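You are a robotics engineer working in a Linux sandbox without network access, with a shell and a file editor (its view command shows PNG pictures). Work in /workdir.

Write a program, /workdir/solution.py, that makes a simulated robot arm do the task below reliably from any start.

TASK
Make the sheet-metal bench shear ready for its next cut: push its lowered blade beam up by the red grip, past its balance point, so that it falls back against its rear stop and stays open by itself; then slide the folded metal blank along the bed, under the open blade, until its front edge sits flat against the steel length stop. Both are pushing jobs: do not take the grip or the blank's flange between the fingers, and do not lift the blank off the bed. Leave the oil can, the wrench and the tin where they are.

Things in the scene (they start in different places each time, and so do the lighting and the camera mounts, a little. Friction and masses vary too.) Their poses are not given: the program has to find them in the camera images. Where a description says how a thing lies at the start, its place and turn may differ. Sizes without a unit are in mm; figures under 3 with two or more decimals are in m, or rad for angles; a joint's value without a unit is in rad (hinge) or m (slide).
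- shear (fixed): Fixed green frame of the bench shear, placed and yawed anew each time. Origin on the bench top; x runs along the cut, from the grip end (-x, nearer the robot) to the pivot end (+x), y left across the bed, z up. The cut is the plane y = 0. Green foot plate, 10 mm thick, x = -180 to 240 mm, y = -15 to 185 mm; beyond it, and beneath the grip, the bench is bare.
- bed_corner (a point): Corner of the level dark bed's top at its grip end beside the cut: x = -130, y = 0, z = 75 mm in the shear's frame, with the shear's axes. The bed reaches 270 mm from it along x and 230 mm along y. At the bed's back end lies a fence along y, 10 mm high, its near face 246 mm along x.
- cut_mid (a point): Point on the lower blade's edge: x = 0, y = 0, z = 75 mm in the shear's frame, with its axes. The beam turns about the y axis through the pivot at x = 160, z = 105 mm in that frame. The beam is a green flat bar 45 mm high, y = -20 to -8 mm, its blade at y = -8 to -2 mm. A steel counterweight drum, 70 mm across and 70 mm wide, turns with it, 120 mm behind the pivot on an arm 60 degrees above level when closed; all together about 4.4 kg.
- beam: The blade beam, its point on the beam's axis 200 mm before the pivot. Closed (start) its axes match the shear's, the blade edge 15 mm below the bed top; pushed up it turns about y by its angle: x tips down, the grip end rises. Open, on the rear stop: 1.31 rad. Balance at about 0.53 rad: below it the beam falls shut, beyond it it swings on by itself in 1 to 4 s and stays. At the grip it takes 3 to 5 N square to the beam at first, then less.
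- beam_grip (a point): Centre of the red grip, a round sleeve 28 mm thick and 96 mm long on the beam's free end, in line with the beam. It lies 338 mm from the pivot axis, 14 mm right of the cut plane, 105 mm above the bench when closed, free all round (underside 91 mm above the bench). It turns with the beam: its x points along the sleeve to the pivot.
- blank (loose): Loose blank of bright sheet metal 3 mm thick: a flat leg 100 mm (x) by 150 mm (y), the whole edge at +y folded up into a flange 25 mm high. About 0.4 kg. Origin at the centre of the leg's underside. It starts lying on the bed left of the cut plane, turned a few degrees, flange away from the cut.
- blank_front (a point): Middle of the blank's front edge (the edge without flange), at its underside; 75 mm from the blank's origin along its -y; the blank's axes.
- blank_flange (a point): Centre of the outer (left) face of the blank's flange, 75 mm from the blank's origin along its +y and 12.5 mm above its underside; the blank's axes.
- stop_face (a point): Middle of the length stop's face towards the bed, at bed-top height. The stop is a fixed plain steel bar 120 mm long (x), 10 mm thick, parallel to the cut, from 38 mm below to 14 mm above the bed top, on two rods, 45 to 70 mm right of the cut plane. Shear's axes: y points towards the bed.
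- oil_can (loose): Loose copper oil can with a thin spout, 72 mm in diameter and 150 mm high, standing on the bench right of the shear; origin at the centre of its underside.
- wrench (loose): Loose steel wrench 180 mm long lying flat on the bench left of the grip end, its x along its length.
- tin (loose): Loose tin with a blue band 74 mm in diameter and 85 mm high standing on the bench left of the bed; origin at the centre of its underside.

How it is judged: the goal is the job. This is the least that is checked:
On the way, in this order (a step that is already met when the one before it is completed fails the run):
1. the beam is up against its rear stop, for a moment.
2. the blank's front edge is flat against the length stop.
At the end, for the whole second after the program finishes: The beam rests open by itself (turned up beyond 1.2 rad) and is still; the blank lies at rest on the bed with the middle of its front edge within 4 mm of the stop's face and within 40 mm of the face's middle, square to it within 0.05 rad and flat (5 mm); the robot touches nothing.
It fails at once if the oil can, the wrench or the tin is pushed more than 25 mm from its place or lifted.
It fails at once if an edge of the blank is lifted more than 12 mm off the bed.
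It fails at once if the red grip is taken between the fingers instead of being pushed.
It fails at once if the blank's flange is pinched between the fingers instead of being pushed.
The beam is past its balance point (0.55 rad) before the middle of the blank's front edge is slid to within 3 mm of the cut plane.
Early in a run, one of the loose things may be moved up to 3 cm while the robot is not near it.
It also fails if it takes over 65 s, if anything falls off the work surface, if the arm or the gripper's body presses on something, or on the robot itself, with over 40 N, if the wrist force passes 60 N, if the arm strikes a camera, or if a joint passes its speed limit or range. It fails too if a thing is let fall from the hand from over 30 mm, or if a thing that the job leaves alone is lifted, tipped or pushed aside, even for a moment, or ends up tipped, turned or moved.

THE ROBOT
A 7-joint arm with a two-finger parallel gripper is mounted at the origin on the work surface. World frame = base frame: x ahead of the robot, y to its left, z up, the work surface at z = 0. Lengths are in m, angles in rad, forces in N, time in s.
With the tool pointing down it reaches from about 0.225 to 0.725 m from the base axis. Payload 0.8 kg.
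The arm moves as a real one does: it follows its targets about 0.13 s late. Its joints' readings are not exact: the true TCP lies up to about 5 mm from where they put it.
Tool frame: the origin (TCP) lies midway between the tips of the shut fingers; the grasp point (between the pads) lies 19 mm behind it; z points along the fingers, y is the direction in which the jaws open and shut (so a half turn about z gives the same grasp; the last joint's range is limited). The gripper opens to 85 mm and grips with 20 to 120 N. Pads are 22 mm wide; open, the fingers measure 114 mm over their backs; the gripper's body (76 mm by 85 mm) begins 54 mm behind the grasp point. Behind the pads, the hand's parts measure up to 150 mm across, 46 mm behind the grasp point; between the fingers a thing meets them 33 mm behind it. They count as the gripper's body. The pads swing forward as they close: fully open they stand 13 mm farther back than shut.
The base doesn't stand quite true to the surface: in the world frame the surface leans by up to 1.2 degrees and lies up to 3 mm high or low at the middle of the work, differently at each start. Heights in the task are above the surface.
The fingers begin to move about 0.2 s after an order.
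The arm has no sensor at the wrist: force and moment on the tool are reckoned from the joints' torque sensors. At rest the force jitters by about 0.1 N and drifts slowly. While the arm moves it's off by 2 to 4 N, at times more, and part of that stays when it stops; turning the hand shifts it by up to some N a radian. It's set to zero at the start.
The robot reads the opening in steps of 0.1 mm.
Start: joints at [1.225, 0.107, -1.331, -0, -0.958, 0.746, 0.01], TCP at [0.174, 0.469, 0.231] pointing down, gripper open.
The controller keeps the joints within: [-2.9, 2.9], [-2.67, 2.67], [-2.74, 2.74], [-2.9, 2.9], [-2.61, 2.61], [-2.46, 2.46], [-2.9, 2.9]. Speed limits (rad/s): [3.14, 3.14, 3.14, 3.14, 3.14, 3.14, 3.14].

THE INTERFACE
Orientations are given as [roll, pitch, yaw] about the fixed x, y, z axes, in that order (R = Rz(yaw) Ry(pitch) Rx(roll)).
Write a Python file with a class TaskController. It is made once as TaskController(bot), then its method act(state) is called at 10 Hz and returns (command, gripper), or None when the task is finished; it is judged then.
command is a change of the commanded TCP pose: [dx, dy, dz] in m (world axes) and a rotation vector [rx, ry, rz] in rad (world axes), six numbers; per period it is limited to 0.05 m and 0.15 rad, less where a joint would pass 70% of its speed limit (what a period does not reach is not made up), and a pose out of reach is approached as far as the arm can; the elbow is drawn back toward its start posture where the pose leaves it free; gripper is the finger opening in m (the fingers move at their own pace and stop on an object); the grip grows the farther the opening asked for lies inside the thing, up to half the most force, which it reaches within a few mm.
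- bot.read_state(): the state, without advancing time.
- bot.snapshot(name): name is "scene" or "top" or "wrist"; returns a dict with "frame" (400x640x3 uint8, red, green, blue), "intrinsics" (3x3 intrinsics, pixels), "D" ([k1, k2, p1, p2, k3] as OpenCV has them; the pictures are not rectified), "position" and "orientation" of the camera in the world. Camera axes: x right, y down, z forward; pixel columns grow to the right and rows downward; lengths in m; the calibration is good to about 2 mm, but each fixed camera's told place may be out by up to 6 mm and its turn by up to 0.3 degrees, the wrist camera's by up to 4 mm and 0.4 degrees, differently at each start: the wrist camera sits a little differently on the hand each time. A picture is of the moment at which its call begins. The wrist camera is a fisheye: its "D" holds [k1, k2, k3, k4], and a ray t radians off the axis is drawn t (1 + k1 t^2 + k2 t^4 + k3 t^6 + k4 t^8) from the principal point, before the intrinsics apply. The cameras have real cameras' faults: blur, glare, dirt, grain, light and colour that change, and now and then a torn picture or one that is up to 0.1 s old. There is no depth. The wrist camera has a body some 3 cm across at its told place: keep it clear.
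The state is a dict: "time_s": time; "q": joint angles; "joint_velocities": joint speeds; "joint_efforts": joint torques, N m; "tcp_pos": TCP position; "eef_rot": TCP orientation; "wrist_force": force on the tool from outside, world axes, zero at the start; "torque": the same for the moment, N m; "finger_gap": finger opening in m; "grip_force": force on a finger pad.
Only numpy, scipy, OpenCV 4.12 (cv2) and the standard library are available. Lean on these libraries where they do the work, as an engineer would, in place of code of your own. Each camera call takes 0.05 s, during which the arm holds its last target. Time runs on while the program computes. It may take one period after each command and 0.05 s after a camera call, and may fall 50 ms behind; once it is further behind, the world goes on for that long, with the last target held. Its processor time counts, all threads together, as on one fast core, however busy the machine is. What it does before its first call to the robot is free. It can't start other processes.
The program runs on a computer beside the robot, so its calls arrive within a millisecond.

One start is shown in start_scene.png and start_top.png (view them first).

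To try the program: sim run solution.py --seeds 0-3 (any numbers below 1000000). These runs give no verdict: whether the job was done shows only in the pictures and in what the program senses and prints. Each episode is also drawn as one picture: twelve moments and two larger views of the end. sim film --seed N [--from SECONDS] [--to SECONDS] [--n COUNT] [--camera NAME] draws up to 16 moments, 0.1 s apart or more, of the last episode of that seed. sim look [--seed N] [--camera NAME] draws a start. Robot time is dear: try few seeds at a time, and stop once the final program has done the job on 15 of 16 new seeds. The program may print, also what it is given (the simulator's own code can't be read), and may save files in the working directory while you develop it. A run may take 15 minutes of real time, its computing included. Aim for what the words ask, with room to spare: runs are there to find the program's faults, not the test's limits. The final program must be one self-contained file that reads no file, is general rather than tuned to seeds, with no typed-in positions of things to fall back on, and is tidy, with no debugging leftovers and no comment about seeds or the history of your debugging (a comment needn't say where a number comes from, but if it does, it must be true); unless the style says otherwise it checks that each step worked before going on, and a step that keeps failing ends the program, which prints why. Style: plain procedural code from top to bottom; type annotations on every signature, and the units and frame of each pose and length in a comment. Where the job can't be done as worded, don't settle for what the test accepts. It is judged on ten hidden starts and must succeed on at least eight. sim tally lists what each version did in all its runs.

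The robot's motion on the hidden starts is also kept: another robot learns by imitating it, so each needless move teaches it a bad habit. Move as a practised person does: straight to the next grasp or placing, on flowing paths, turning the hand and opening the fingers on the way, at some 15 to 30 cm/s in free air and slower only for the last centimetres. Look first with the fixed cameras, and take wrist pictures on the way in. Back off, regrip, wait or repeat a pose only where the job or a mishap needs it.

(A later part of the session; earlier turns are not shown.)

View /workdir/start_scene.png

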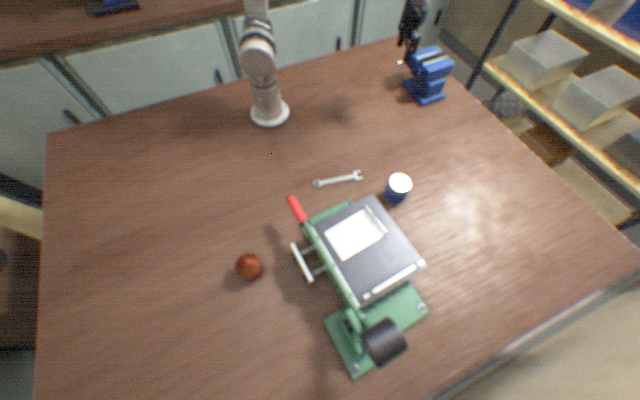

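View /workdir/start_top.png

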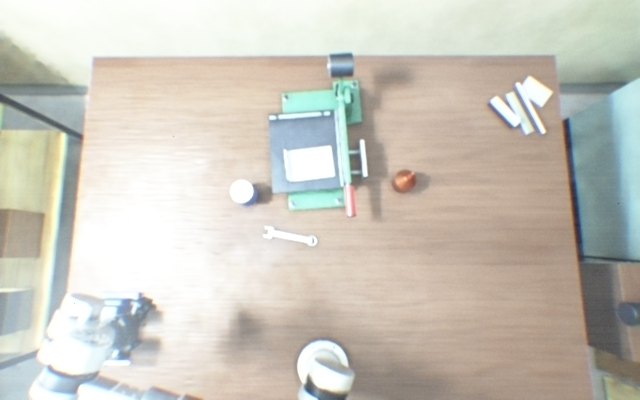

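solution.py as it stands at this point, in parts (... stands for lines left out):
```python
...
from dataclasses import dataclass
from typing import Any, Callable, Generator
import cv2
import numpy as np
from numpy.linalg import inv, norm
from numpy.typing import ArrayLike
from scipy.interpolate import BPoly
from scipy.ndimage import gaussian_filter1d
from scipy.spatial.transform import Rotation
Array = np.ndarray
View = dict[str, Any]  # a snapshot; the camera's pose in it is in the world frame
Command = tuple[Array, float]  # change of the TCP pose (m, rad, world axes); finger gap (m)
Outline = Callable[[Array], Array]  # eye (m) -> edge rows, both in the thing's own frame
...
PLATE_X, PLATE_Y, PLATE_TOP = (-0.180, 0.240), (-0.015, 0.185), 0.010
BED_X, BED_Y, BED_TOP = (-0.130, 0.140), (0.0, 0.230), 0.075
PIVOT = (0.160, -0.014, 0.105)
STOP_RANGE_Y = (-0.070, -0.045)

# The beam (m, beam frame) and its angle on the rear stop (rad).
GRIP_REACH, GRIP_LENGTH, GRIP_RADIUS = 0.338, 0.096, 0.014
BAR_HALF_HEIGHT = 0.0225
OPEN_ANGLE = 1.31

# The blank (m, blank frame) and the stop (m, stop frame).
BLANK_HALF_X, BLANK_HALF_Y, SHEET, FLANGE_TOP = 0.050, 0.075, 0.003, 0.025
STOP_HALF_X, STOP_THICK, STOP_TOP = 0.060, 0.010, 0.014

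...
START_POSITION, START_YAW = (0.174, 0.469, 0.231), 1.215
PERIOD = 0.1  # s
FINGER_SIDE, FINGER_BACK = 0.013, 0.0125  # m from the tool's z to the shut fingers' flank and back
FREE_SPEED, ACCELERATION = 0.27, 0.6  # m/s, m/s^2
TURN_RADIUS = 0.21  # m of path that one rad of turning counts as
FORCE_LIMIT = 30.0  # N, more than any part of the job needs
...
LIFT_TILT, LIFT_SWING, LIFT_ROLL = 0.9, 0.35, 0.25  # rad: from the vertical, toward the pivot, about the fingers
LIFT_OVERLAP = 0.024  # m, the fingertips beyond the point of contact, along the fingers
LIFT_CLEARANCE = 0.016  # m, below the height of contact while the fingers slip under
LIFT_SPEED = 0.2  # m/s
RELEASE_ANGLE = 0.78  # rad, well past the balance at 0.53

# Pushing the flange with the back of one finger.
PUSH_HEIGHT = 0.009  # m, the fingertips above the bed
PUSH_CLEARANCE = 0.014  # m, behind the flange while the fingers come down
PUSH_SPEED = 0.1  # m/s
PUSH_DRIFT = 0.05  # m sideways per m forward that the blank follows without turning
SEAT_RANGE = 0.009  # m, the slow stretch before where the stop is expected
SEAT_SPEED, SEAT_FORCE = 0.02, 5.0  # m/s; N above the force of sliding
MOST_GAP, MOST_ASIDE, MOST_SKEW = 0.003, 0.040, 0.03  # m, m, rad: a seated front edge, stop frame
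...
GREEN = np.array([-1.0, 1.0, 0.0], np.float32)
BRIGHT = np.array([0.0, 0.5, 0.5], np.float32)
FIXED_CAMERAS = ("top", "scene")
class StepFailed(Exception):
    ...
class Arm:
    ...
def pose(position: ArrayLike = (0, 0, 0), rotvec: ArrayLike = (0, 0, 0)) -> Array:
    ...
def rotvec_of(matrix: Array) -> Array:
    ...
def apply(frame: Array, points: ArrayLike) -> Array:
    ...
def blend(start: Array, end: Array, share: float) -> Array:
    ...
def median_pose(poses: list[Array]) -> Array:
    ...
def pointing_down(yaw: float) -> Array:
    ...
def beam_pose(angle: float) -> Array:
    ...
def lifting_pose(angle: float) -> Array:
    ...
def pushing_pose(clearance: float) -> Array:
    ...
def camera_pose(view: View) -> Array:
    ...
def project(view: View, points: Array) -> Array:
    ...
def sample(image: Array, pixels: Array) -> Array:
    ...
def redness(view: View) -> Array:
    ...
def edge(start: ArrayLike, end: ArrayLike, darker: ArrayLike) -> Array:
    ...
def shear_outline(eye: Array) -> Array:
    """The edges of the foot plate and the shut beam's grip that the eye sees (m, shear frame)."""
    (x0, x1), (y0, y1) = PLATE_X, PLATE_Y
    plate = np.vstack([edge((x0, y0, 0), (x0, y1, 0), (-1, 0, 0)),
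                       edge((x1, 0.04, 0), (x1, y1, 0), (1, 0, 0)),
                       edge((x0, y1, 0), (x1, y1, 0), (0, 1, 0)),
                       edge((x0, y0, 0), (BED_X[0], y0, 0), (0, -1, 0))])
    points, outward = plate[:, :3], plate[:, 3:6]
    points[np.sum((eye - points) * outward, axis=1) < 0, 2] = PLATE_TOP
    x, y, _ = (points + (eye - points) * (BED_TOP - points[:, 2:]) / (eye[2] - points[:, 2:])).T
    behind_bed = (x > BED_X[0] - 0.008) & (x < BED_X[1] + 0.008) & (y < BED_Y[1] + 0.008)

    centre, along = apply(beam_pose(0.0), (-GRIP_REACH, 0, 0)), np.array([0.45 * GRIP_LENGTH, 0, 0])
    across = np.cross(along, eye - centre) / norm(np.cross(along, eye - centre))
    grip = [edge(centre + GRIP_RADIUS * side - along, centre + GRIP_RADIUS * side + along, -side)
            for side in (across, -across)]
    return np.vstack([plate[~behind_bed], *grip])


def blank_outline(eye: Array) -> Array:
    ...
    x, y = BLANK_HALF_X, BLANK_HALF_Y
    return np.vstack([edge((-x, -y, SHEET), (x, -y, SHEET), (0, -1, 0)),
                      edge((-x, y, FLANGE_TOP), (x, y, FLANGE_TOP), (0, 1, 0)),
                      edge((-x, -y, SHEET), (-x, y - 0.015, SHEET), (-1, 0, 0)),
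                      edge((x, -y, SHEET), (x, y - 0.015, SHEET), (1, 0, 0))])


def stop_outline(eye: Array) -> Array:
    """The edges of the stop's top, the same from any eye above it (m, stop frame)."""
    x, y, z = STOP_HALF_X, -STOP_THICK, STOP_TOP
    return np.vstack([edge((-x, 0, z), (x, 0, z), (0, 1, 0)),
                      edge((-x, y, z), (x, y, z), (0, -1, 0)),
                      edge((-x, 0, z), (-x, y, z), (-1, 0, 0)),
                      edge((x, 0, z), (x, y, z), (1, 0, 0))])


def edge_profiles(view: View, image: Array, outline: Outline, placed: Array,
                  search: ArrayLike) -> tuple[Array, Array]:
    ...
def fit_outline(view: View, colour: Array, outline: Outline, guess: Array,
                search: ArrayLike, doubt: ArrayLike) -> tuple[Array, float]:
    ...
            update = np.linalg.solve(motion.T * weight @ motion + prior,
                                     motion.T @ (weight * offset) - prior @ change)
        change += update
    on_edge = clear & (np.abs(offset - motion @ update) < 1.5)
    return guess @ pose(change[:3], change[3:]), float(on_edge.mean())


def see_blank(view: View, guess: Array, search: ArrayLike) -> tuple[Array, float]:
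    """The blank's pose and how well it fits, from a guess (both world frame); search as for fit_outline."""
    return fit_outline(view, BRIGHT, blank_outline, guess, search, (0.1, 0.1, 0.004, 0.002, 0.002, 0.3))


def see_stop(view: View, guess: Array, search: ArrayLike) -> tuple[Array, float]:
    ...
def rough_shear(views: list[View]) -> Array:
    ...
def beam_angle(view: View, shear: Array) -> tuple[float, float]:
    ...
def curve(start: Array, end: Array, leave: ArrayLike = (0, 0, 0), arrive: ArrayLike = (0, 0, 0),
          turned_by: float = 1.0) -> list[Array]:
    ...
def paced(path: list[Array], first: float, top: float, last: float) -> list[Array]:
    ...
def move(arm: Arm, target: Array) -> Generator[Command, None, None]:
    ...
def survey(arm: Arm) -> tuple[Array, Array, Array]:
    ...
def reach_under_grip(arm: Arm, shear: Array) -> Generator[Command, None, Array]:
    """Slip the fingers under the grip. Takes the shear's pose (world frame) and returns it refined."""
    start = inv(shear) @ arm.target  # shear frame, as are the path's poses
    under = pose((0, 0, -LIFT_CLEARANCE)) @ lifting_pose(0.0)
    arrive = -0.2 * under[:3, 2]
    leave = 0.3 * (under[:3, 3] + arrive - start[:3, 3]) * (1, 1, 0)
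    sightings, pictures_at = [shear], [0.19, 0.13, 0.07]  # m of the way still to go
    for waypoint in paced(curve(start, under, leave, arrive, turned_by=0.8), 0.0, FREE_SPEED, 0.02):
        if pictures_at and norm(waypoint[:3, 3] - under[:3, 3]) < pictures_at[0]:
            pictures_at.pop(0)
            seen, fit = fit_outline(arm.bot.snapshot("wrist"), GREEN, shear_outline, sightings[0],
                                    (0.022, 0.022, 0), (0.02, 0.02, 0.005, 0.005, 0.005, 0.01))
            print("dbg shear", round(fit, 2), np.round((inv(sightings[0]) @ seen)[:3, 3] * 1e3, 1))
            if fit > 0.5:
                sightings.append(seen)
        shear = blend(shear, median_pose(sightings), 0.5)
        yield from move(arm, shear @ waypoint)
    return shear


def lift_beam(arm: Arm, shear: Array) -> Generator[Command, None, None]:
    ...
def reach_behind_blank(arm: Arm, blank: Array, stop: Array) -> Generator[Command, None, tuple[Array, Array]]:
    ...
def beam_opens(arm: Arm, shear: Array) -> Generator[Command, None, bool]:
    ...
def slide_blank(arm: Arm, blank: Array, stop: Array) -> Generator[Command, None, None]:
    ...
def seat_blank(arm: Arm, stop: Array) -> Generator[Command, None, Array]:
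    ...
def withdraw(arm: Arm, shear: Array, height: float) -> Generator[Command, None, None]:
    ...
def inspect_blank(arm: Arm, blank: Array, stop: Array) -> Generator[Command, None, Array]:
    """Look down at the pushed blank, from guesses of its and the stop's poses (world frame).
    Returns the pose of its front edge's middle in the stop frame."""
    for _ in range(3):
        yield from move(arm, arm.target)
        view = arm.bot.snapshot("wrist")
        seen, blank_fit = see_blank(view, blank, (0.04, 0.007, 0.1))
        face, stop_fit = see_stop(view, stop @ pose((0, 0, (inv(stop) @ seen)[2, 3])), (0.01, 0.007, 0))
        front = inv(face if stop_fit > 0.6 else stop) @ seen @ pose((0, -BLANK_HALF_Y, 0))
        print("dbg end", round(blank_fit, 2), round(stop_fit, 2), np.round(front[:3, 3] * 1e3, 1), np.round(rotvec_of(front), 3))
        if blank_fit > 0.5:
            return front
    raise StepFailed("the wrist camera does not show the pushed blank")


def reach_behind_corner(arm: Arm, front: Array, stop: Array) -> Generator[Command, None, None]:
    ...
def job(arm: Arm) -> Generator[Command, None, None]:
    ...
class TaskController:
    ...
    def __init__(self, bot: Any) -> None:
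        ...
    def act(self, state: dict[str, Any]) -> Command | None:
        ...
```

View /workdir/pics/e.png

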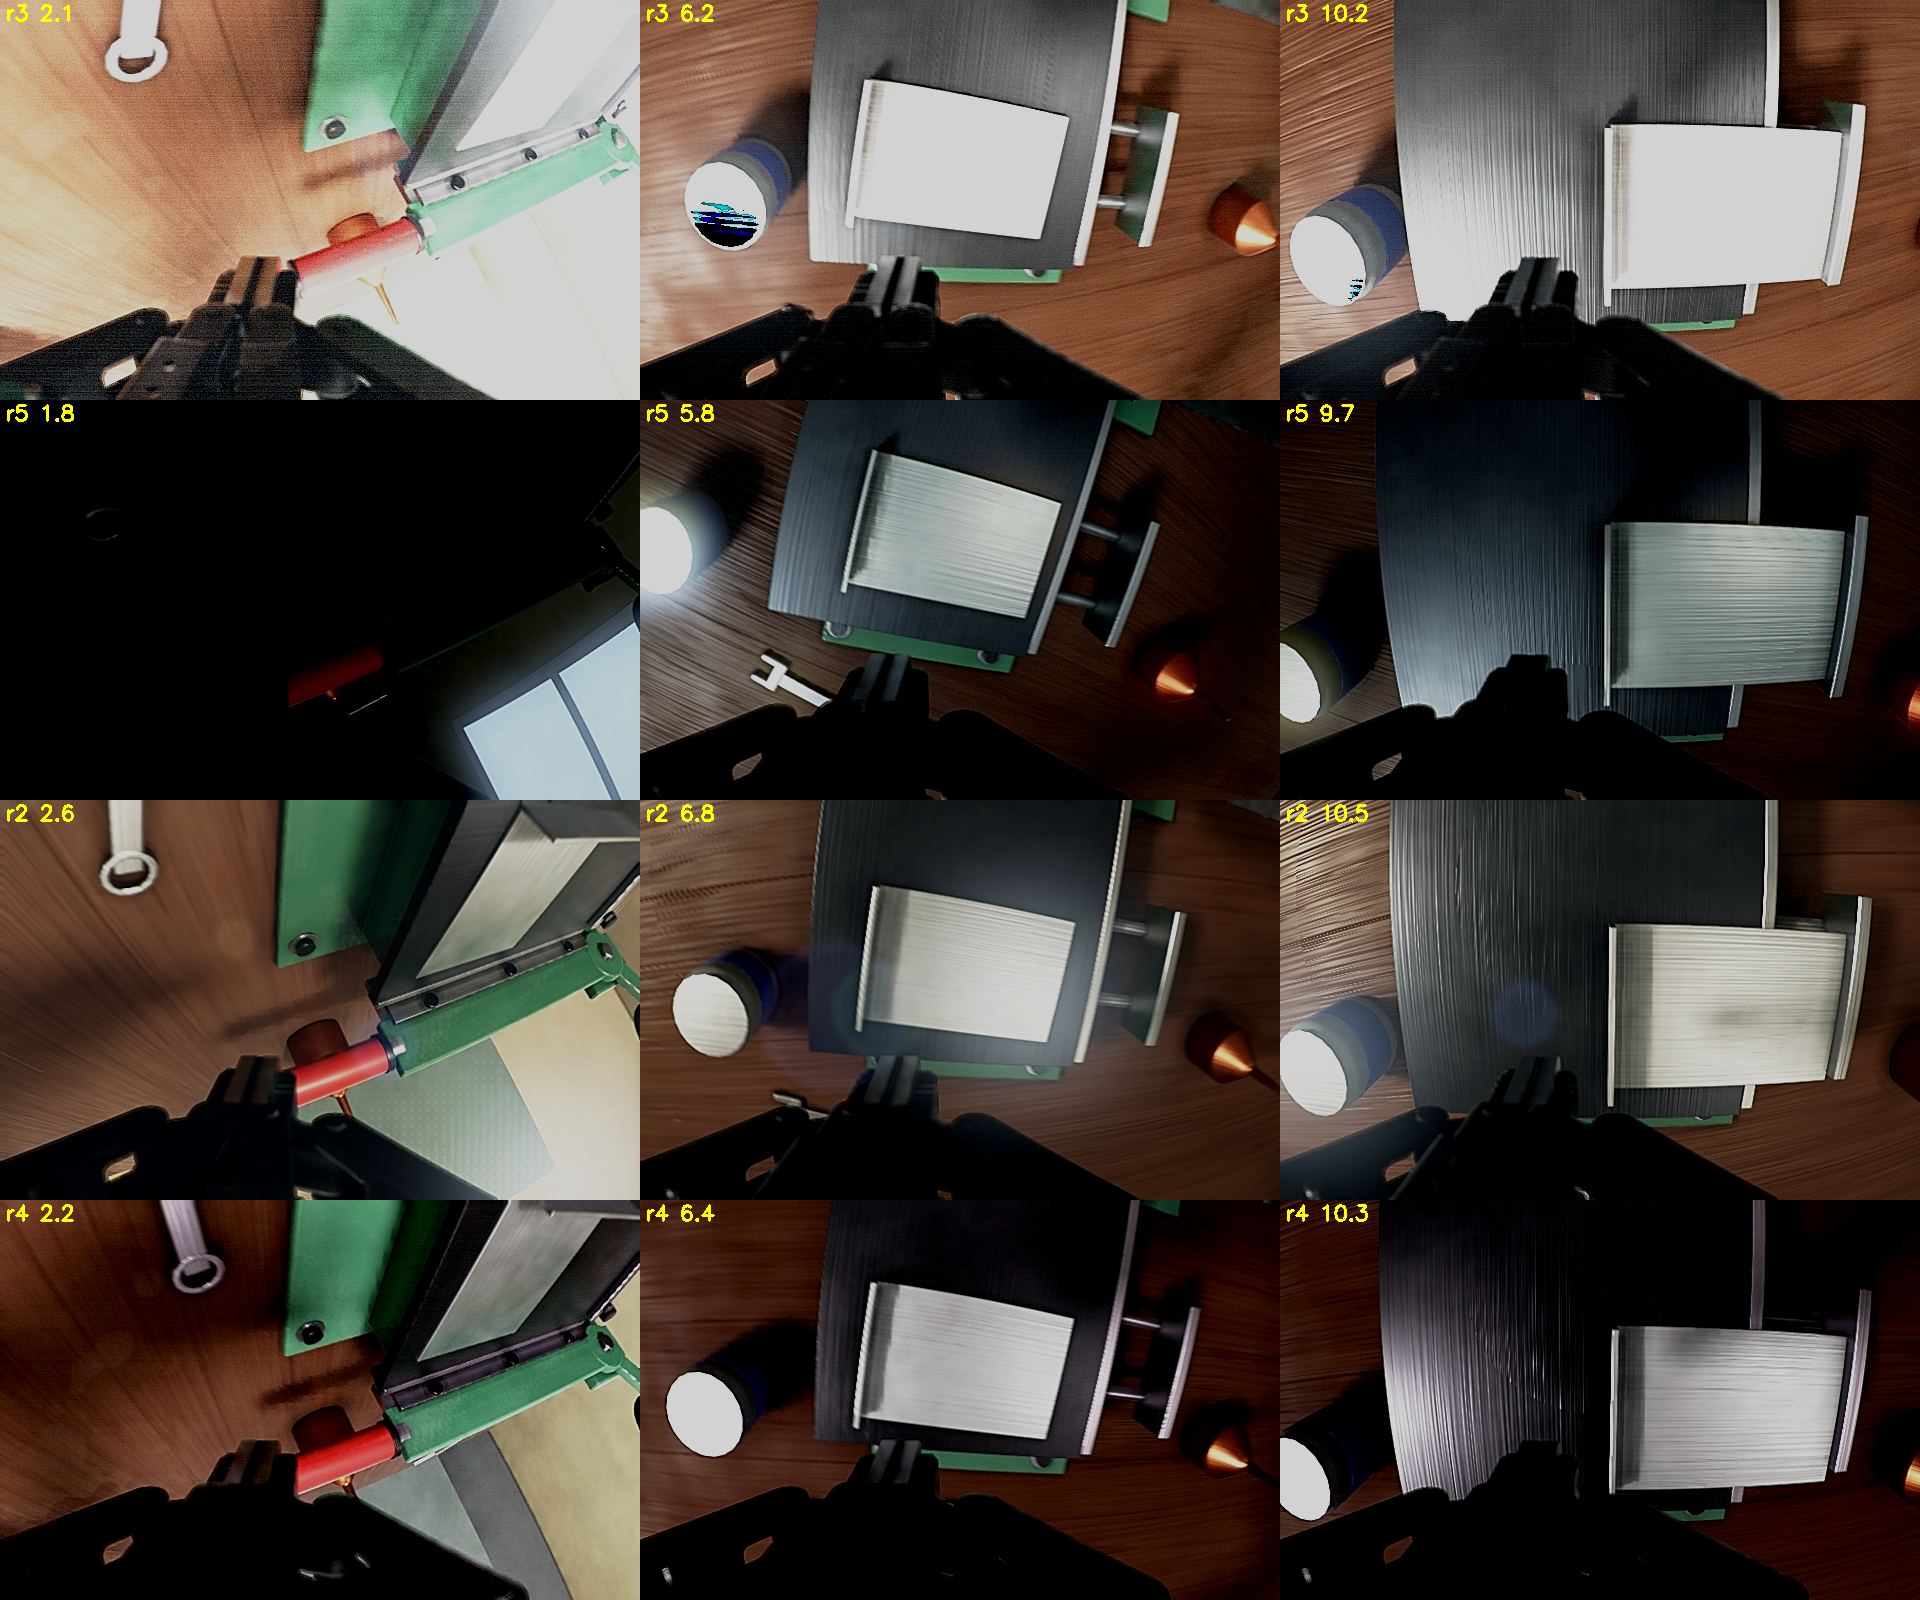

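```bash
cd /workdir; cat > dev/t6.py <<'E'
import sys,pickle,io,contextlib;sys.path.insert(0,'.')
from solution import *
np.set_printoptions(precision=1,suppress=True)
def draw(im,v,T,ol,col,s=1):
    for u in project(v,apply(T,ol(apply(inv(T),v['position']))[:,:3])):
        cv2.circle(im,tuple(np.int32(((u+.5)*s-.5)*16)),16,col,-1,cv2.LINE_AA,4)
class B:
    def __init__(s,p): s.p=list(p)
    def snapshot(s,n): return s.p.pop(0)[2]
if __name__=='__main__':
  rows=[]
  for k in sys.argv[1:]:
    log,pics=pickle.load(open(f'data/r{k}.pkl','rb'))
    with contextlib.redirect_stdout(io.StringIO()): S,P,Bl=survey(Arm(B(pics),{},None))
    r=[]
    for v in [v for n,t,v in pics if n=='wrist'][:3]:
        T,q=fit_outline(v,GREEN,shear_outline,S,(0.022,0.022,0),(0.02,0.02,0.005,0.005,0.005,0.01))
        print(k,round(q,2),(inv(S)@T)[:3,3]*1e3,rotvec_of(inv(S)@T)*1e3)
        im=cv2.resize(v['frame'][:330,200:550,::-1],None,fx=1,fy=1);im=cv2.resize(v['frame'][...,::-1],None,fx=1.6,fy=1.6);draw(im,v,T,shear_outline,(0,255,255),1.6);r.append(im[:540,320:900])
    rows.append(np.hstack(r))
  cv2.imwrite('pics/e.png',np.vstack(rows))
E
python3 dev/t6.py 3 2 4
```

View /workdir/pics/e.png

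```text
3 0.8 [  9.1 -12.9   1. ] [ 1.7  0.4 -7.3]
3 0.69 [ 6.9 -4.7  5. ] [ 1.1  1.2 -5.2]
3 0.58 [ 6.4 -2.2  5.5] [ 0.4  1.  -3.1]
2 0.84 [  2.3 -17.5  -2.7] [  1.3  -3.2 -16.4]
2 0.75 [ 1.4 -6.6 -1.2] [ 0.8 -0.8 -8.4]
2 0.67 [ 0.3 -5.7 -1.4] [ 0.5 -0.8 -7.5]
4 0.74 [ 7.3 -1.1 -4.2] [  1.3  -1.3 -11.5]
4 0.73 [ 8.2 -0.9 -5.2] [ 0.6 -1.8 -6.2]
4 0.67 [ 4.7 12.8  2.3] [ 0.5 -0.2 -5.7]
```

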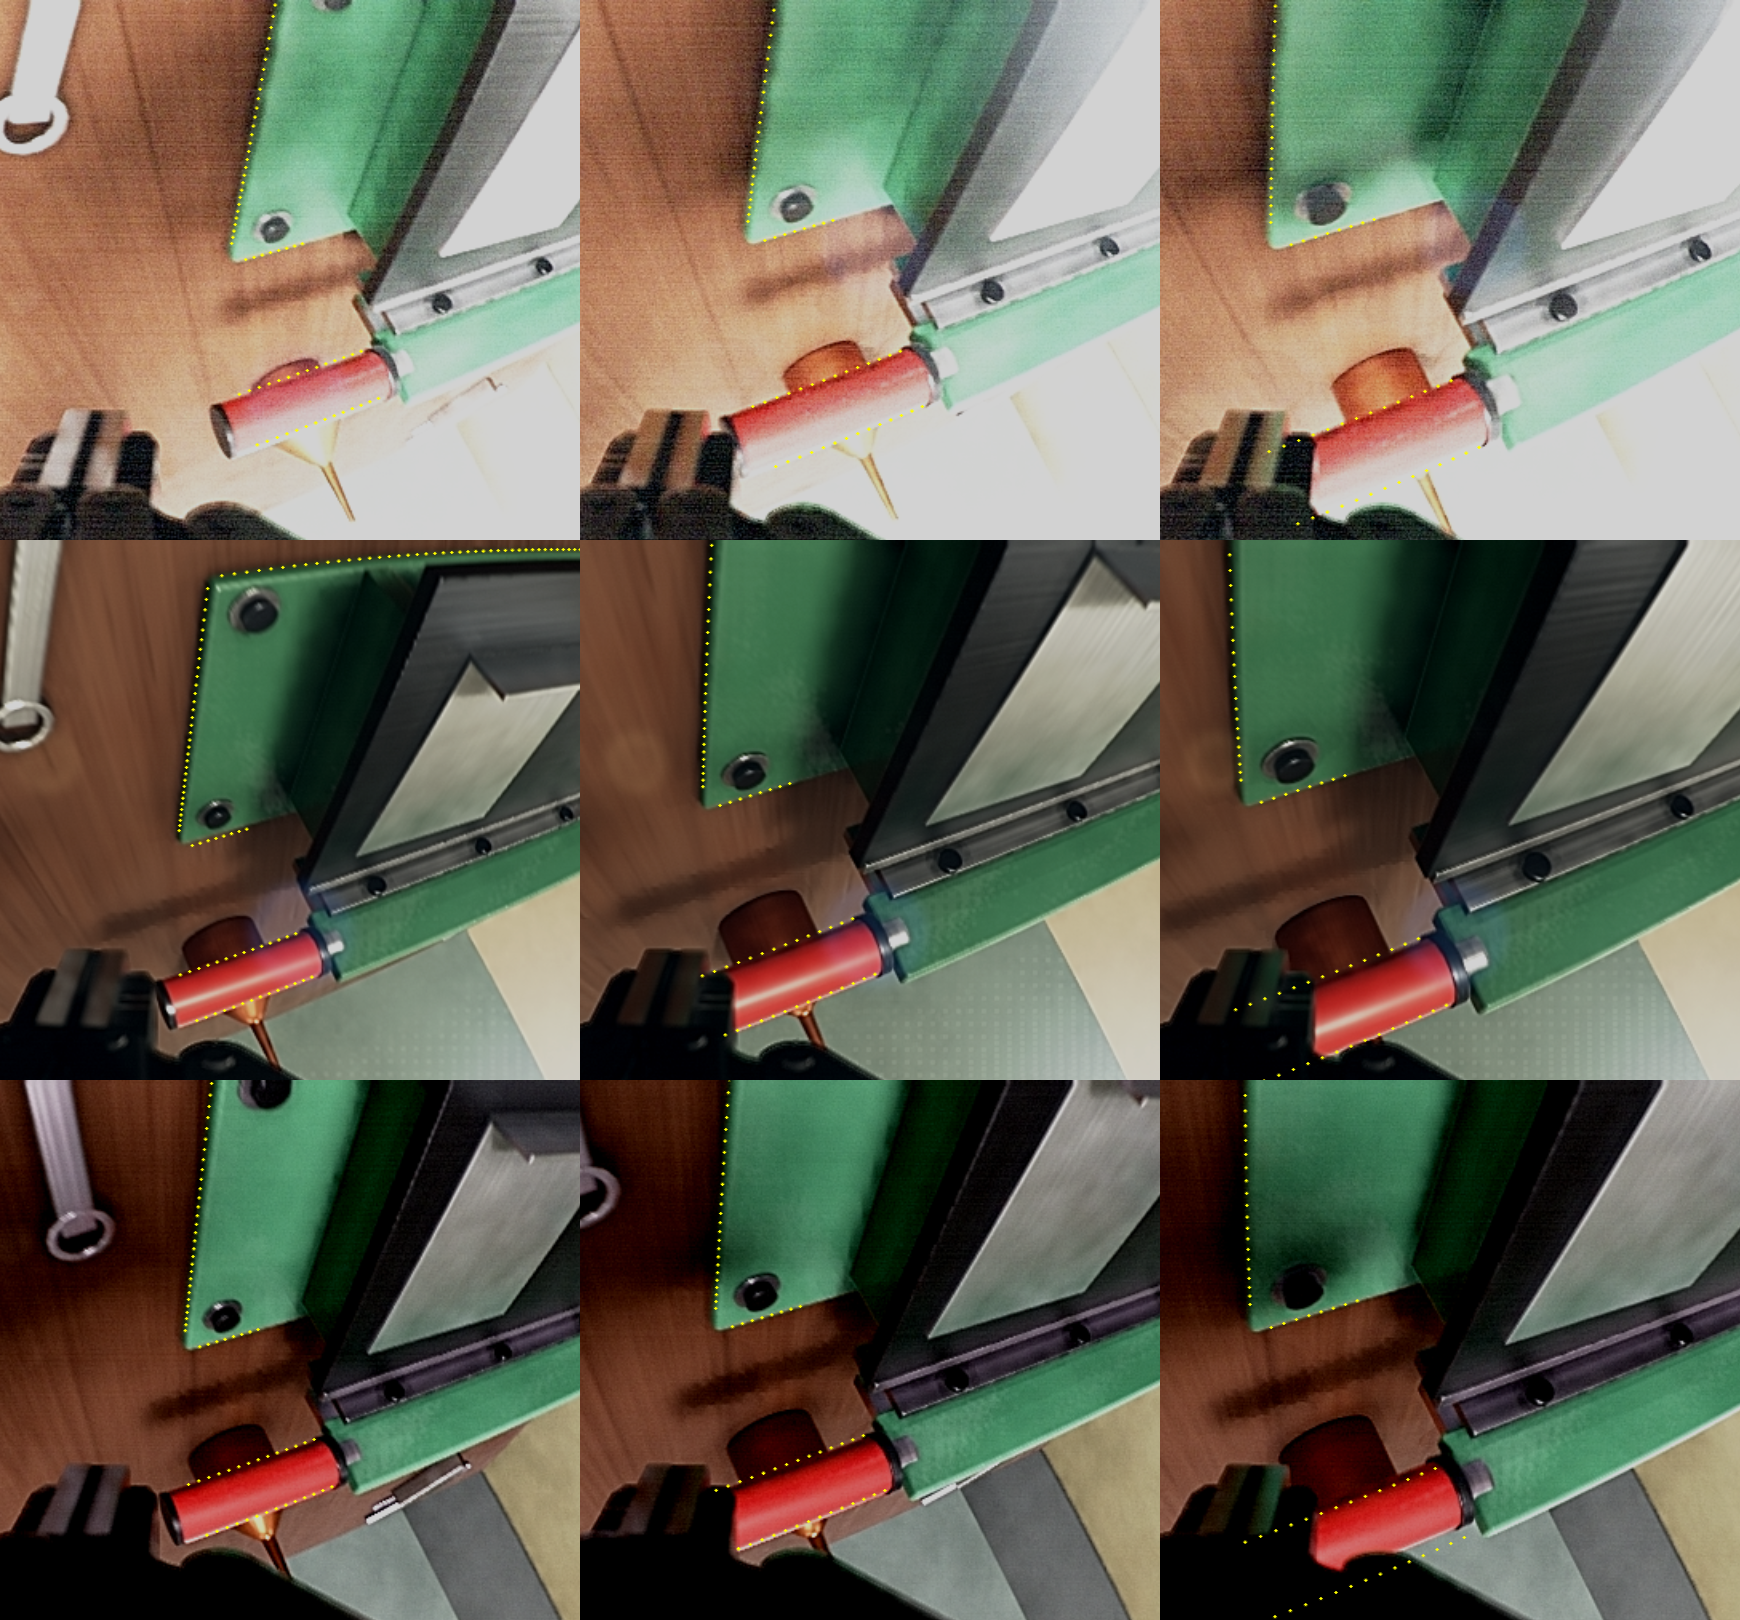

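```bash
cd /workdir; python3 - <<'E'
s=open('solution.py').read()
def rep(a,b):
    global s
    assert a in s,a
    s=s.replace(a,b)
rep("""                       edge((x0, y1, 0), (x1, y1, 0), (0, 1, 0)),
""","""                       edge((x0, y1, 0), (BED_X[0], y1, 0), (0, 1, 0)),
                       edge((BED_X[1], y1, 0), (x1, y1, 0), (0, 1, 0)),
""")
rep("edge(centre + GRIP_RADIUS * side - along, centre + GRIP_RADIUS * side + along, -side)","edge(centre + RED_RADIUS * side - along, centre + RED_RADIUS * side + along, -side)")
rep("BAR_HALF_HEIGHT = ","RED_RADIUS = 0.013  # as the red shows between the grip's dark end caps\nBAR_HALF_HEIGHT = ")
rep("(0.022, 0.022, 0), (0.02, 0.02, 0.005, 0.005, 0.005, 0.01))","(0.016, 0.016, 0), (0.004, 0.002, 0.0015, 0.002, 0.002, 0.003))")
rep("[0.19, 0.13, 0.07]","[0.22, 0.17, 0.11]")
rep("PUSH_HEIGHT = 0.009","PUSH_HEIGHT = 0.008")
rep('''def stop_outline(''','''def seated_outline(eye: Array) -> Array:
    """The blank's edges but the front one, which merges with the stop (m, blank frame)."""
    rows = blank_outline(eye)
    return rows[rows[:, 1] > -BLANK_HALF_Y]


def stop_outline(''')
rep("def see_blank(view: View, guess: Array, search: ArrayLike) ->","def see_blank(view: View, guess: Array, search: ArrayLike,\n              outline: Outline = blank_outline) ->")
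rep("fit_outline(view, BRIGHT, blank_outline, guess","fit_outline(view, BRIGHT, outline, guess")
rep("see_blank(view, blank, (0.04, 0.007, 0.1))","see_blank(view, blank, (0.04, 0.007, 0.1), seated_outline)")
rep("if blank_fit > 0.5:","if blank_fit > 0.55 and front[1, 3] > -2 * MOST_GAP:")
open('solution.py','w').write(s)
E
sed -i 's/(0.022,0.022,0),(0.02,0.02,0.005,0.005,0.005,0.01)/(0.016, 0.016, 0), (0.004, 0.002, 0.0015, 0.002, 0.002, 0.003)/' dev/t6.py; python3 dev/t6.py 0 1 3 2 4 5
cat > dev/t7.py <<'E'
import sys;sys.path.insert(0,'dev')
from t6 import *
for k in sys.argv[1:]:
    log,pics=pickle.load(open(f'data/r{k}.pkl','rb'))
    with contextlib.redirect_stdout(io.StringIO()): S,P,Bl=survey(Arm(B(pics),{},None))
    st=min((l[0] for l in log[-20:]),key=lambda s:apply(inv(S),s['tcp_pos'])[1])
    b=S@pose(apply(inv(S),st['tcp_pos']))@pose(-pushing_pose(0)[:3,3])
    for v in [v for n,t,v in pics if n=='wrist'][-2:]:
        seen,q=see_blank(v,b,(.04,.007,.1),seated_outline);stop=S@P
        face,q2=see_stop(v, stop @ pose((0, 0, (inv(stop) @ seen)[2, 3])), (0.013, 0.007, 0))
        f=inv(face)@seen@pose((0,-.075,0));print(k,round(q,2),round(q2,2),f[:3,3]*1e3,rotvec_of(f)*1e3,'tip above bed',apply(inv(seen),st['tcp_pos'])*1e3)
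E
python3 dev/t7.py 1 2 3 4 5
```

```text
0 0.9 [ 7.4 -0.7  0.7] [ 0.   0.2 -0. ]
0 0.87 [ 7.5 -0.8  0.5] [ 0.1  0.2 -0.4]
0 0.59 [ 7.3 -0.7  0.3] [ 0.1  0.1 -0.4]
1 0.74 [ 0.7  0.7 -1.4] [ 0.2 -0.4 -1.4]
1 0.69 [ 0.1  1.1 -1.9] [ 0.1 -0.5 -1.3]
1 0.65 [-0.5  1.8 -2.1] [ 0.1 -0.5 -1.4]
3 0.75 [ 7.6 -2.8  4.2] [0.4 1.3 0.1]
3 0.67 [ 7.3 -2.9  4.2] [0.2 1.3 0.4]
3 0.58 [ 7.  -3.1  4.1] [0.1 1.2 0.6]
2 0.67 [ 1.4 -1.2  1.5] [ 0.3  0.4 -0.6]
2 0.72 [ 1.  -1.2  0.7] [ 0.1  0.1 -0.5]
2 0.61 [ 0.2 -1.3  0.1] [ 0.1 -0.1 -0.3]
4 0.74 [ 6.5  1.7 -1.6] [ 0.3 -0.5 -1.9]
4 0.55 [ 7.2  2.  -2.4] [ 0.2 -0.7 -1.5]
4 0.51 [ 6.2  0.8 -1.6] [ 0.1 -0.5 -1.3]
5 0.01 [ 0.  -0.2  0.3] [0.  0.1 0.1]
5 0.11 [ 0.  -1.3  3.4] [0.1 1.  0.5]
5 0.05 [ 0.  -0.2  0.7] [0.  0.2 0.1]
1 1.0 0.98 [-2.2 -0.6  0. ] [  0.   -0.1 -11. ] tip above bed [ 1.6 87.  11.4]
1 1.0 0.98 [-2.2 -0.7  0. ] [  0.   -0.1 -11. ] tip above bed [ 1.6 87.  11.3]
2 1.0 0.96 [-14.8  -0.2   0. ] [  0.   -0.1 -12.2] tip above bed [ 2.  87.6 12.2]
2 1.0 0.98 [-14.8  -0.3   0. ] [  0.   -0.1 -12.2] tip above bed [ 2.  87.6 12.1]
3 1.0 0.9 [-8.6 -2.5 -0. ] [ 0.1 -0.1  0.8] tip above bed [ 2.3 86.  12.6]
3 0.98 0.92 [-8.5 -2.6 -0. ] [ 0.1 -0.1  1.3] tip above bed [ 2.4 86.  12.5]
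4 0.98 0.9 [-20.4  -1.5  -0. ] [  0.1  -0.1 -10.2] tip above bed [ 1.7 87.9 12.3]
4 0.98 0.92 [-20.4  -1.5  -0. ] [  0.1  -0.1 -10.5] tip above bed [ 1.7 87.9 12.2]
5 1.0 1.0 [-1.  -0.8  0. ] [-0.  -0.   0.6] tip above bed [ 0.5 84.2  9.7]
5 1.0 1.0 [-1.1 -0.8  0. ] [ 0.  -0.   0.3] tip above bed [ 0.4 84.2  9.6]
```

```bash
cd /workdir; cat > dev/fault.py <<'E'

_lift,_survey,_seat=lift_beam,survey,seat_blank
_n={'l':0,'s':0}
def lift_beam(arm,shear):
    global RELEASE_ANGLE
    RELEASE_ANGLE=0.3 if _n['l']==0 else 0.78; _n['l']+=1
    yield from _lift(arm,shear)
def survey(arm):
    a,b,c=_survey(arm); return a,b,pose((.02,-.022,0))@c@pose(rotvec=(0,0,.08))
def seat_blank(arm,stop):
    _n['s']+=1
    if _n['s']>1: return (yield from _seat(arm,stop))
    s=inv(stop)@arm.target
    for i in range(1,9): yield from move(arm,stop@pose((.0015*i,-.001*i,0))@s)
    for i in range(3): yield from move(arm,arm.target)
    return stop@pose(apply(inv(stop),arm.state['tcp_pos']))@pose(-pushing_pose(0.0)[:3,3])
E
cat solution.py dev/fault.py dev/rec_tail.py > dev/rec_fault.py; sim run dev/rec_fault.py --seeds 6
```

```text
seed 6: ran (21.6 s)
  peaks (forces smoothed over 0.04 s; joint_speed as a share of its limit): {'wrist_N': 7.91, 'joint_speed': 0.4}
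  printed:
    dbg survey 0.98 [ 0.686 -0.183  0.   ] [ 0.001 -0.    -0.019]
    dbg    1.0 [-39.7 -54.3  75. ] [-39.3 100.3  76. ]
    dbg survey 0.98 [ 0.689 -0.181  0.001] [ 0.     0.001 -0.027]
    dbg    0.72 [-37.6 -54.2  75. ] [-36.   99.5  77.6]
    dbg shear 0.63 [ 2.7 -1.3  2.8]
    dbg shear 0.7 [ 2.4 -0.5  2.7]
    dbg shear 0.58 [1.5 0.1 2.1]
    dbg blank 1.0 [ -1.7 152.9  -1.7] [-0.     0.     0.035] [-81.  54. 107.]
    dbg stop 0.44 [ 0.1 -0.7 -1.7]
    dbg blank 1.0 [ -2.2 152.4  -2.3] [-0.     0.     0.038] [-71.  62. 106.]
    dbg stop 0.42 [ 0.   2.6 -2.3]
    dbg blank 0.97 [ -2.4 152.4  -2.4] [-0.     0.     0.039] [-59.  71. 104.]
    dbg stop 0.44 [ 9.8  2.6 -2.4]
    dbg beam scene 0.02 0.24
    dbg shear 0.51 [-1.8  0.2 -0.2]
    dbg shear 0.56 [-1.6 -0.9  1. ]
    dbg shear 0.65 [-2.9  0.6 -1. ]
    dbg blank 1.0 [-3.00e-01  1.53e+02  1.00e-01] [0.    0.    0.037] [-33.  65. 159.]
    dbg stop 0.98 [-3.9 -0.8  0.1]
    dbg blank 1.0 [ -0.8 152.1  -1. ] [0.    0.    0.039] [-25.  76. 141.]
    dbg stop 1.0 [-3.9 -2.  -1. ]
    dbg blank 1.0 [ -0.9 152.   -0.9] [0.    0.    0.041] [-16.  87. 118.]
    dbg stop 1.0 [-4.  -1.9 -0.9]
    dbg beam scene 1.3800000000000001 0.34
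    dbg push 0.78 [ 3.7 89.  -1.8] 0.008 [ 0.4 88.5  9.1]
    dbg end 0.98 1.0 [-2.1  2.8  0. ] [ 0.    -0.    -0.105]
    dbg seat [-2.2 -1.1 -1.7 -1.2 -1.8 -1.3 -1.4 -1.   0.1  0.6  0.9  3.6  6.8] -1.3
    dbg end 1.0 1.0 [11.7 -1.1  0. ] [ 0.    -0.    -0.014]
    Done: the beam is open and the blank lies -1.1 mm from the stop, 12 mm aside and -0.014 rad askew.
    rec 6
seed 6 drawn, picture: /workdir/pics/film_16_6.png
1 run
```

View /workdir/pics/film_16_6.png

```bash
cd /workdir; cat solution.py | sed -n '/^# -* the job/,$p'; awk 'length>110{print FNR": "length}' solution.py
```

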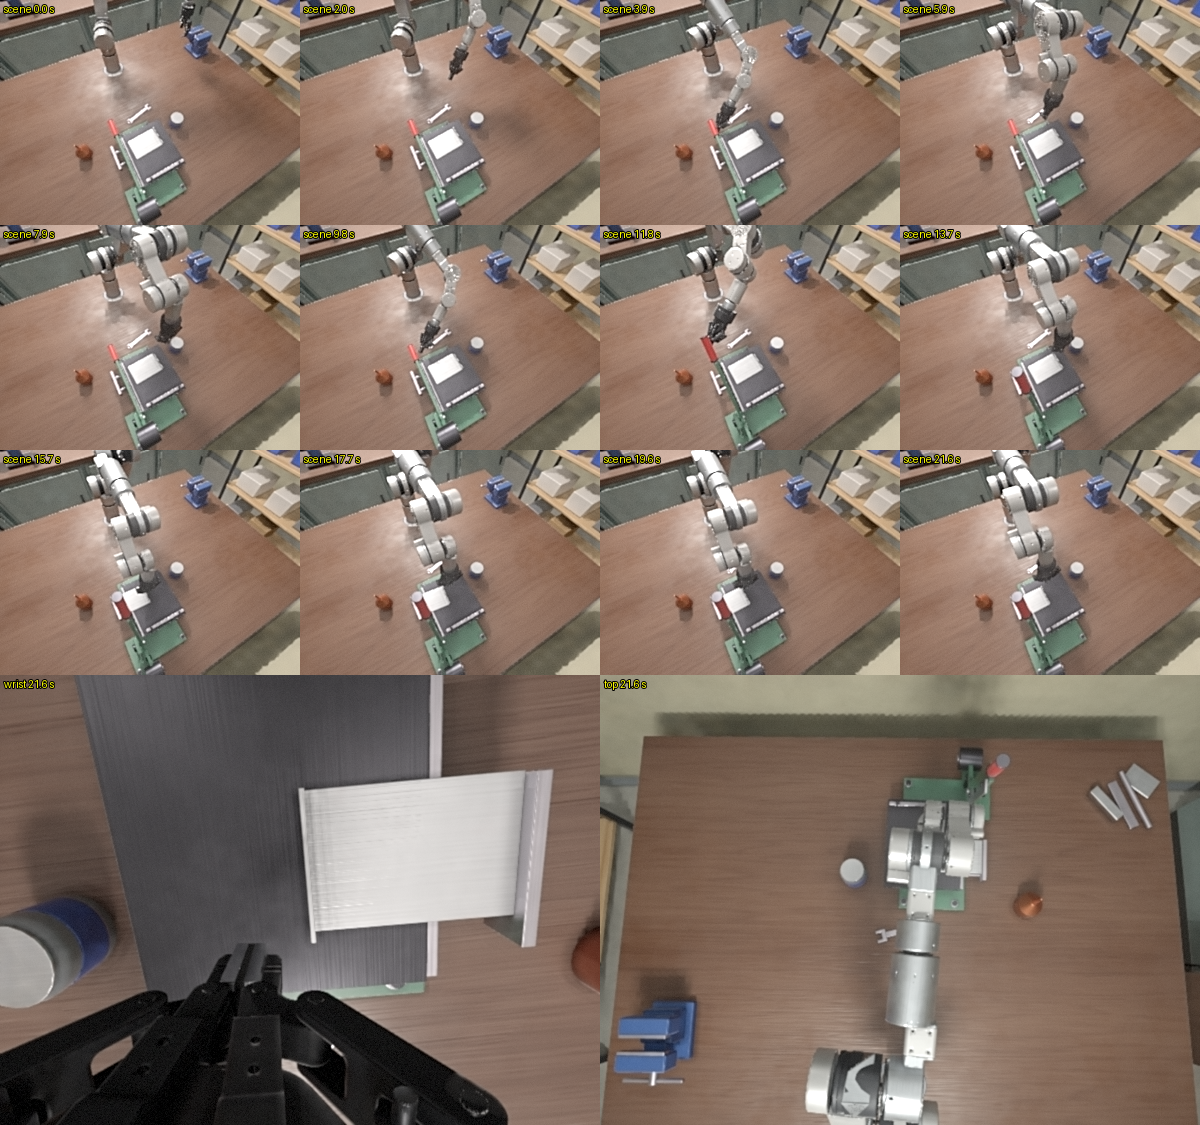

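```text
# ---------------------------------------------------------------- the job

def survey(arm: Arm) -> tuple[Array, Array, Array]:
    """Look with the fixed cameras: the shear's pose (world frame), the stop's and the blank's (shear frame)."""
    for _ in range(3):
        views = [arm.bot.snapshot(name) for name in FIXED_CAMERAS]
        rough = rough_shear(views)
        shears, stops, blanks = [], [], []
        for view in views:
            shear, fit = fit_outline(view, GREEN, shear_outline, rough, (0.03, 0.027, 0.1),
                                     (0.03, 0.03, 0.002, 0.005, 0.005, 0.2))
            print("dbg survey", round(fit, 2), np.round(shear[:3, 3], 3), np.round(rotvec_of(shear), 3))
            if fit < 0.6:
                continue
            shears.append(shear)
            stop, fit = see_stop(view, shear @ pose((0, np.mean(STOP_RANGE_Y), BED_TOP)), (0.07, 0.016, 0))
            if fit < 0.7:
                continue
            stops.append(inv(shear) @ stop)
            before_stop = shear @ pose((stops[-1][0, 3], np.mean(BED_Y), BED_TOP))
            blank, fit = see_blank(view, before_stop, (0.05, 0.04, 0.15))
            print("dbg   ", round(fit, 2), np.round(stops[-1][:3, 3] * 1e3, 1), np.round((inv(shear) @ blank)[:3, 3] * 1e3, 1))
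            if fit > 0.4:
                blanks.append((fit, inv(shear) @ blank))
        if blanks:
            return median_pose(shears), median_pose(stops), max(blanks, key=lambda each: each[0])[1]
    raise StepFailed("the fixed cameras do not show the shear with its stop and the blank")


def reach_under_grip(arm: Arm, shear: Array) -> Generator[Command, None, Array]:
    """Slip the fingers under the grip. Takes the shear's pose (world frame) and returns it refined."""
    start = inv(shear) @ arm.target  # shear frame, as are the path's poses
    under = pose((0, 0, -LIFT_CLEARANCE)) @ lifting_pose(0.0)
    arrive = -0.2 * under[:3, 2]
    leave = 0.3 * (under[:3, 3] + arrive - start[:3, 3]) * (1, 1, 0)
    sightings, pictures_at = [shear], [0.22, 0.17, 0.11]  # m of the way still to go
    for waypoint in paced(curve(start, under, leave, arrive, turned_by=0.8), 0.0, FREE_SPEED, 0.02):
        if pictures_at and norm(waypoint[:3, 3] - under[:3, 3]) < pictures_at[0]:
            pictures_at.pop(0)
            seen, fit = fit_outline(arm.bot.snapshot("wrist"), GREEN, shear_outline, sightings[0],
                                    (0.016, 0.016, 0), (0.004, 0.002, 0.0015, 0.002, 0.002, 0.003))
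            print("dbg shear", round(fit, 2), np.round((inv(sightings[0]) @ seen)[:3, 3] * 1e3, 1))
            if fit > 0.5:
                sightings.append(seen)
        shear = blend(shear, median_pose(sightings), 0.5)
        yield from move(arm, shear @ waypoint)
    return shear


def lift_beam(arm: Arm, shear: Array) -> Generator[Command, None, None]:
    """Rise to the grip and push it round the pivot, past the balance. shear: pose in the world frame."""
    arc = [lifting_pose(angle) for angle in np.linspace(0, RELEASE_ANGLE, 41)]  # shear frame
    rise = paced(curve(inv(shear) @ arm.target, arc[0]), 0.04, 0.06, 0.06)
    for waypoint in rise + paced(arc, 0.06, LIFT_SPEED, 0.05):
        yield from move(arm, shear @ waypoint)


def reach_behind_blank(arm: Arm, blank: Array, stop: Array) -> Generator[Command, None, tuple[Array, Array]]:
    """Come down behind the flange. Takes the blank's and the stop's poses (world frame) and
    returns them as the wrist camera saw them on the way."""
    path = curve(inv(blank) @ arm.target, pushing_pose(PUSH_CLEARANCE), (0, 0.11, 0), (0, 0.01, 0.15),
                 turned_by=0.75)  # blank frame
    blanks, stops = [], [stop]
    for waypoint in paced(path, 0.05, FREE_SPEED, 0.03):
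        if waypoint[1, 3] > 0.05 and waypoint[2, 3] < 0.17 and len(blanks) < 3:
            view = arm.bot.snapshot("wrist")
            seen, fit = see_blank(view, blank, (0.04, 0.04, 0.1))
            print("dbg blank", round(fit, 2), np.round((inv(stop) @ seen)[:3, 3] * 1e3, 1), np.round(rotvec_of(inv(stop) @ seen), 3), np.round(waypoint[:3, 3] * 1e3))
            if fit > 0.6:
                blanks.append(seen)
                level = stop @ pose((0, 0, (inv(stop) @ seen)[2, 3]))
                seen, fit = see_stop(view, level, (0.013, 0.01, 0))
                print("dbg stop", round(fit, 2), np.round((inv(stop) @ seen)[:3, 3] * 1e3, 1))
                if fit > 0.7:
                    stops.append(seen)
        if blanks:
            blank = blend(blank, median_pose(blanks), 0.5)
        elif waypoint[2, 3] < 0.06:
            raise StepFailed("the wrist camera does not show the blank")
        yield from move(arm, blank @ waypoint)
    return blank, median_pose(stops)


def beam_opens(arm: Arm, shear: Array) -> Generator[Command, None, bool]:
    """Whether the beam swings to its rear stop; waits while it is on its way. shear: world frame."""
    deadline = arm.state["time_s"] + 4.0
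    while arm.state["time_s"] < deadline:
        for name in reversed(FIXED_CAMERAS):
            angle, clarity = beam_angle(arm.bot.snapshot(name), shear)
            print("dbg beam", name, angle, round(clarity, 2))
            if clarity > 0.08 and angle > OPEN_ANGLE - 0.12:
                return True
            if clarity > 0.15 and angle < 0.3:
                return False
        yield from move(arm, arm.target)
    raise StepFailed("the beam is seen neither open nor shut")


def slide_blank(arm: Arm, blank: Array, stop: Array) -> Generator[Command, None, None]:
    """Slide the blank to just short of the stop, squaring it on the way. Both poses: world frame.

    The front edge runs nearly the way the blank points and the flange is swung round behind it,
    as that is how a blank pushed at one place can move.
    """
    front = inv(stop) @ blank @ pose((0, -BLANK_HALF_Y, 0))  # stop frame, as are the poses below
    distance = front[1, 3] - SEAT_RANGE
    unsteered = front[0, 3] + 0.5 * rotvec_of(front)[2] * distance
    aside = np.clip(0.0, unsteered - PUSH_DRIFT * distance, unsteered + PUSH_DRIFT * distance)
    slide = [each @ pose((0, BLANK_HALF_Y, 0)) @ pushing_pose(0.0)
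             for each in curve(front, pose((aside, SEAT_RANGE, front[2, 3])))]
    touch = paced(curve(inv(stop) @ arm.target, slide[0]), 0.03, 0.05, 0.05)
    for waypoint in touch + paced(slide, 0.05, PUSH_SPEED, SEAT_SPEED):
        yield from move(arm, stop @ waypoint)
    seen, fit = see_blank(arm.bot.snapshot("wrist"), pose(arm.state["tcp_pos"] - arm.target[:3, 3]) @ arm.target @ inv(pushing_pose(0.0)), (0.01, 0.006, 0.1))  # dbg
    print("dbg push", round(fit, 2), np.round((inv(stop) @ seen)[:3, 3] * 1e3, 1), np.round(rotvec_of(inv(stop) @ seen)[2], 3), np.round(apply(inv(seen), arm.state["tcp_pos"]) * 1e3, 1))


def seat_blank(arm: Arm, stop: Array) -> Generator[Command, None, Array]:
    """Push on slowly until the blank is felt to stop. Takes the stop's pose and returns the
    blank's as the finger tells it (both world frame)."""
    start = inv(stop) @ arm.target  # stop frame
    stride = SEAT_SPEED * PERIOD  # m
    expected = start[1, 3] - 2 * BLANK_HALF_Y - FINGER_BACK  # m of travel
    forces = []  # N along the stop's y
    for travel in np.arange(stride, expected + 2.5 * SEAT_RANGE, stride):
        before = apply(inv(stop), arm.state["tcp_pos"])
        yield from move(arm, stop @ pose((0, -travel, 0)) @ start)
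        after = apply(inv(stop), arm.state["tcp_pos"])
        forces.append(arm.state["wrist_force"] @ stop[:3, 1])
        if before[1] - after[1] < 0.3 * stride and forces[-1] > np.percentile(forces, 25) + SEAT_FORCE:
            print("dbg seat", np.round(forces, 1), np.round(1e3 * (after[1] - 2 * BLANK_HALF_Y - FINGER_BACK), 1))
            return stop @ pose(after) @ pose(-pushing_pose(0.0)[:3, 3])
    raise StepFailed("the blank does not meet the stop")


def withdraw(arm: Arm, shear: Array, height: float) -> Generator[Command, None, None]:
    """Back away from the flange and rise by a height (m). shear: pose in the world frame."""
    start = inv(shear) @ arm.target  # shear frame
    path = curve(start, pose((0, 0.02, height)) @ start, (0, 0.025, 0), (0, 0, -0.7 * height))
    for waypoint in paced(path, 0.04, FREE_SPEED, 0.0):
        yield from move(arm, shear @ waypoint)


def inspect_blank(arm: Arm, blank: Array, stop: Array) -> Generator[Command, None, Array]:
    """Look down at the pushed blank, from guesses of its and the stop's poses (world frame).
    Returns the pose of its front edge's middle in the stop frame."""
    for _ in range(3):
        yield from move(arm, arm.target)
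        view = arm.bot.snapshot("wrist")
        seen, blank_fit = see_blank(view, blank, (0.04, 0.007, 0.1), seated_outline)
        face, stop_fit = see_stop(view, stop @ pose((0, 0, (inv(stop) @ seen)[2, 3])), (0.01, 0.007, 0))
        front = inv(face if stop_fit > 0.6 else stop) @ seen @ pose((0, -BLANK_HALF_Y, 0))
        print("dbg end", round(blank_fit, 2), round(stop_fit, 2), np.round(front[:3, 3] * 1e3, 1), np.round(rotvec_of(front), 3))
        if blank_fit > 0.55 and front[1, 3] > -2 * MOST_GAP:
            return front
    raise StepFailed("the wrist camera does not show the pushed blank")


def reach_behind_corner(arm: Arm, front: Array, stop: Array) -> Generator[Command, None, None]:
    """Come down behind the side of the flange that lags. front: pose of the blank's front edge in
    the stop frame; stop: pose in the world frame."""
    aside = np.clip(rotvec_of(front)[2], -0.03, 0.03)  # m along the flange, 1 m per rad of skew
    behind = front @ pose((aside, BLANK_HALF_Y, 0)) @ pushing_pose(PUSH_CLEARANCE)
    for waypoint in paced(curve(inv(stop) @ arm.target, behind, arrive=(0, 0, 0.05)), 0.0, 0.15, SEAT_SPEED):
        yield from move(arm, stop @ waypoint)


def job(arm: Arm) -> Generator[Command, None, None]:
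    """The whole job, one command a period."""
    shear, stop_on_shear, blank_on_shear = survey(arm)  # world frame; shear frame; shear frame

    for tries_left in (1, 0):
        shear = yield from reach_under_grip(arm, shear)
        yield from lift_beam(arm, shear)
        blank, stop = yield from reach_behind_blank(arm, shear @ blank_on_shear, shear @ stop_on_shear)  # world frame
        if (yield from beam_opens(arm, shear)):
            break
        if not tries_left:
            raise StepFailed("the beam keeps falling shut")
        yield from withdraw(arm, shear, 0.14)

    yield from slide_blank(arm, blank, stop)
    for tries_left in (2, 1, 0):
        blank = yield from seat_blank(arm, stop)
        yield from withdraw(arm, shear, 0.08)
        front = yield from inspect_blank(arm, blank, stop)  # stop frame
        aside, gap, skew = front[0, 3], front[1, 3], rotvec_of(front)[2]  # m, m, rad
        report = f"{1000 * gap:.1f} mm from the stop, {1000 * aside:.0f} mm aside and {skew:.3f} rad askew"
        if abs(aside) > MOST_ASIDE:
            raise StepFailed(f"the blank lies {report}, too far along the stop")
        if gap < MOST_GAP and abs(skew) < MOST_SKEW:
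            print(f"Done: the beam is open and the blank lies {report}.")
            return
        if not tries_left:
            raise StepFailed(f"the blank stays {report}")
        yield from reach_behind_corner(arm, front, stop)


class TaskController:
    """Hands out the job's commands, and says why if the job has to be given up."""

    def __init__(self, bot: Any) -> None:
        self.arm = Arm(bot, {}, pose(START_POSITION) @ pointing_down(START_YAW))
        self.commands = job(self.arm)

    def act(self, state: dict[str, Any]) -> Command | None:
        self.arm.state = state
        try:
            return next(self.commands, None)
        except StepFailed as failure:
            print(f"Stopped: {failure}.")
            return None
52: 113
287: 114
386: 113
398: 112
416: 127
462: 166
508: 165
509: 186
525: 114
547: 129
569: 118
```

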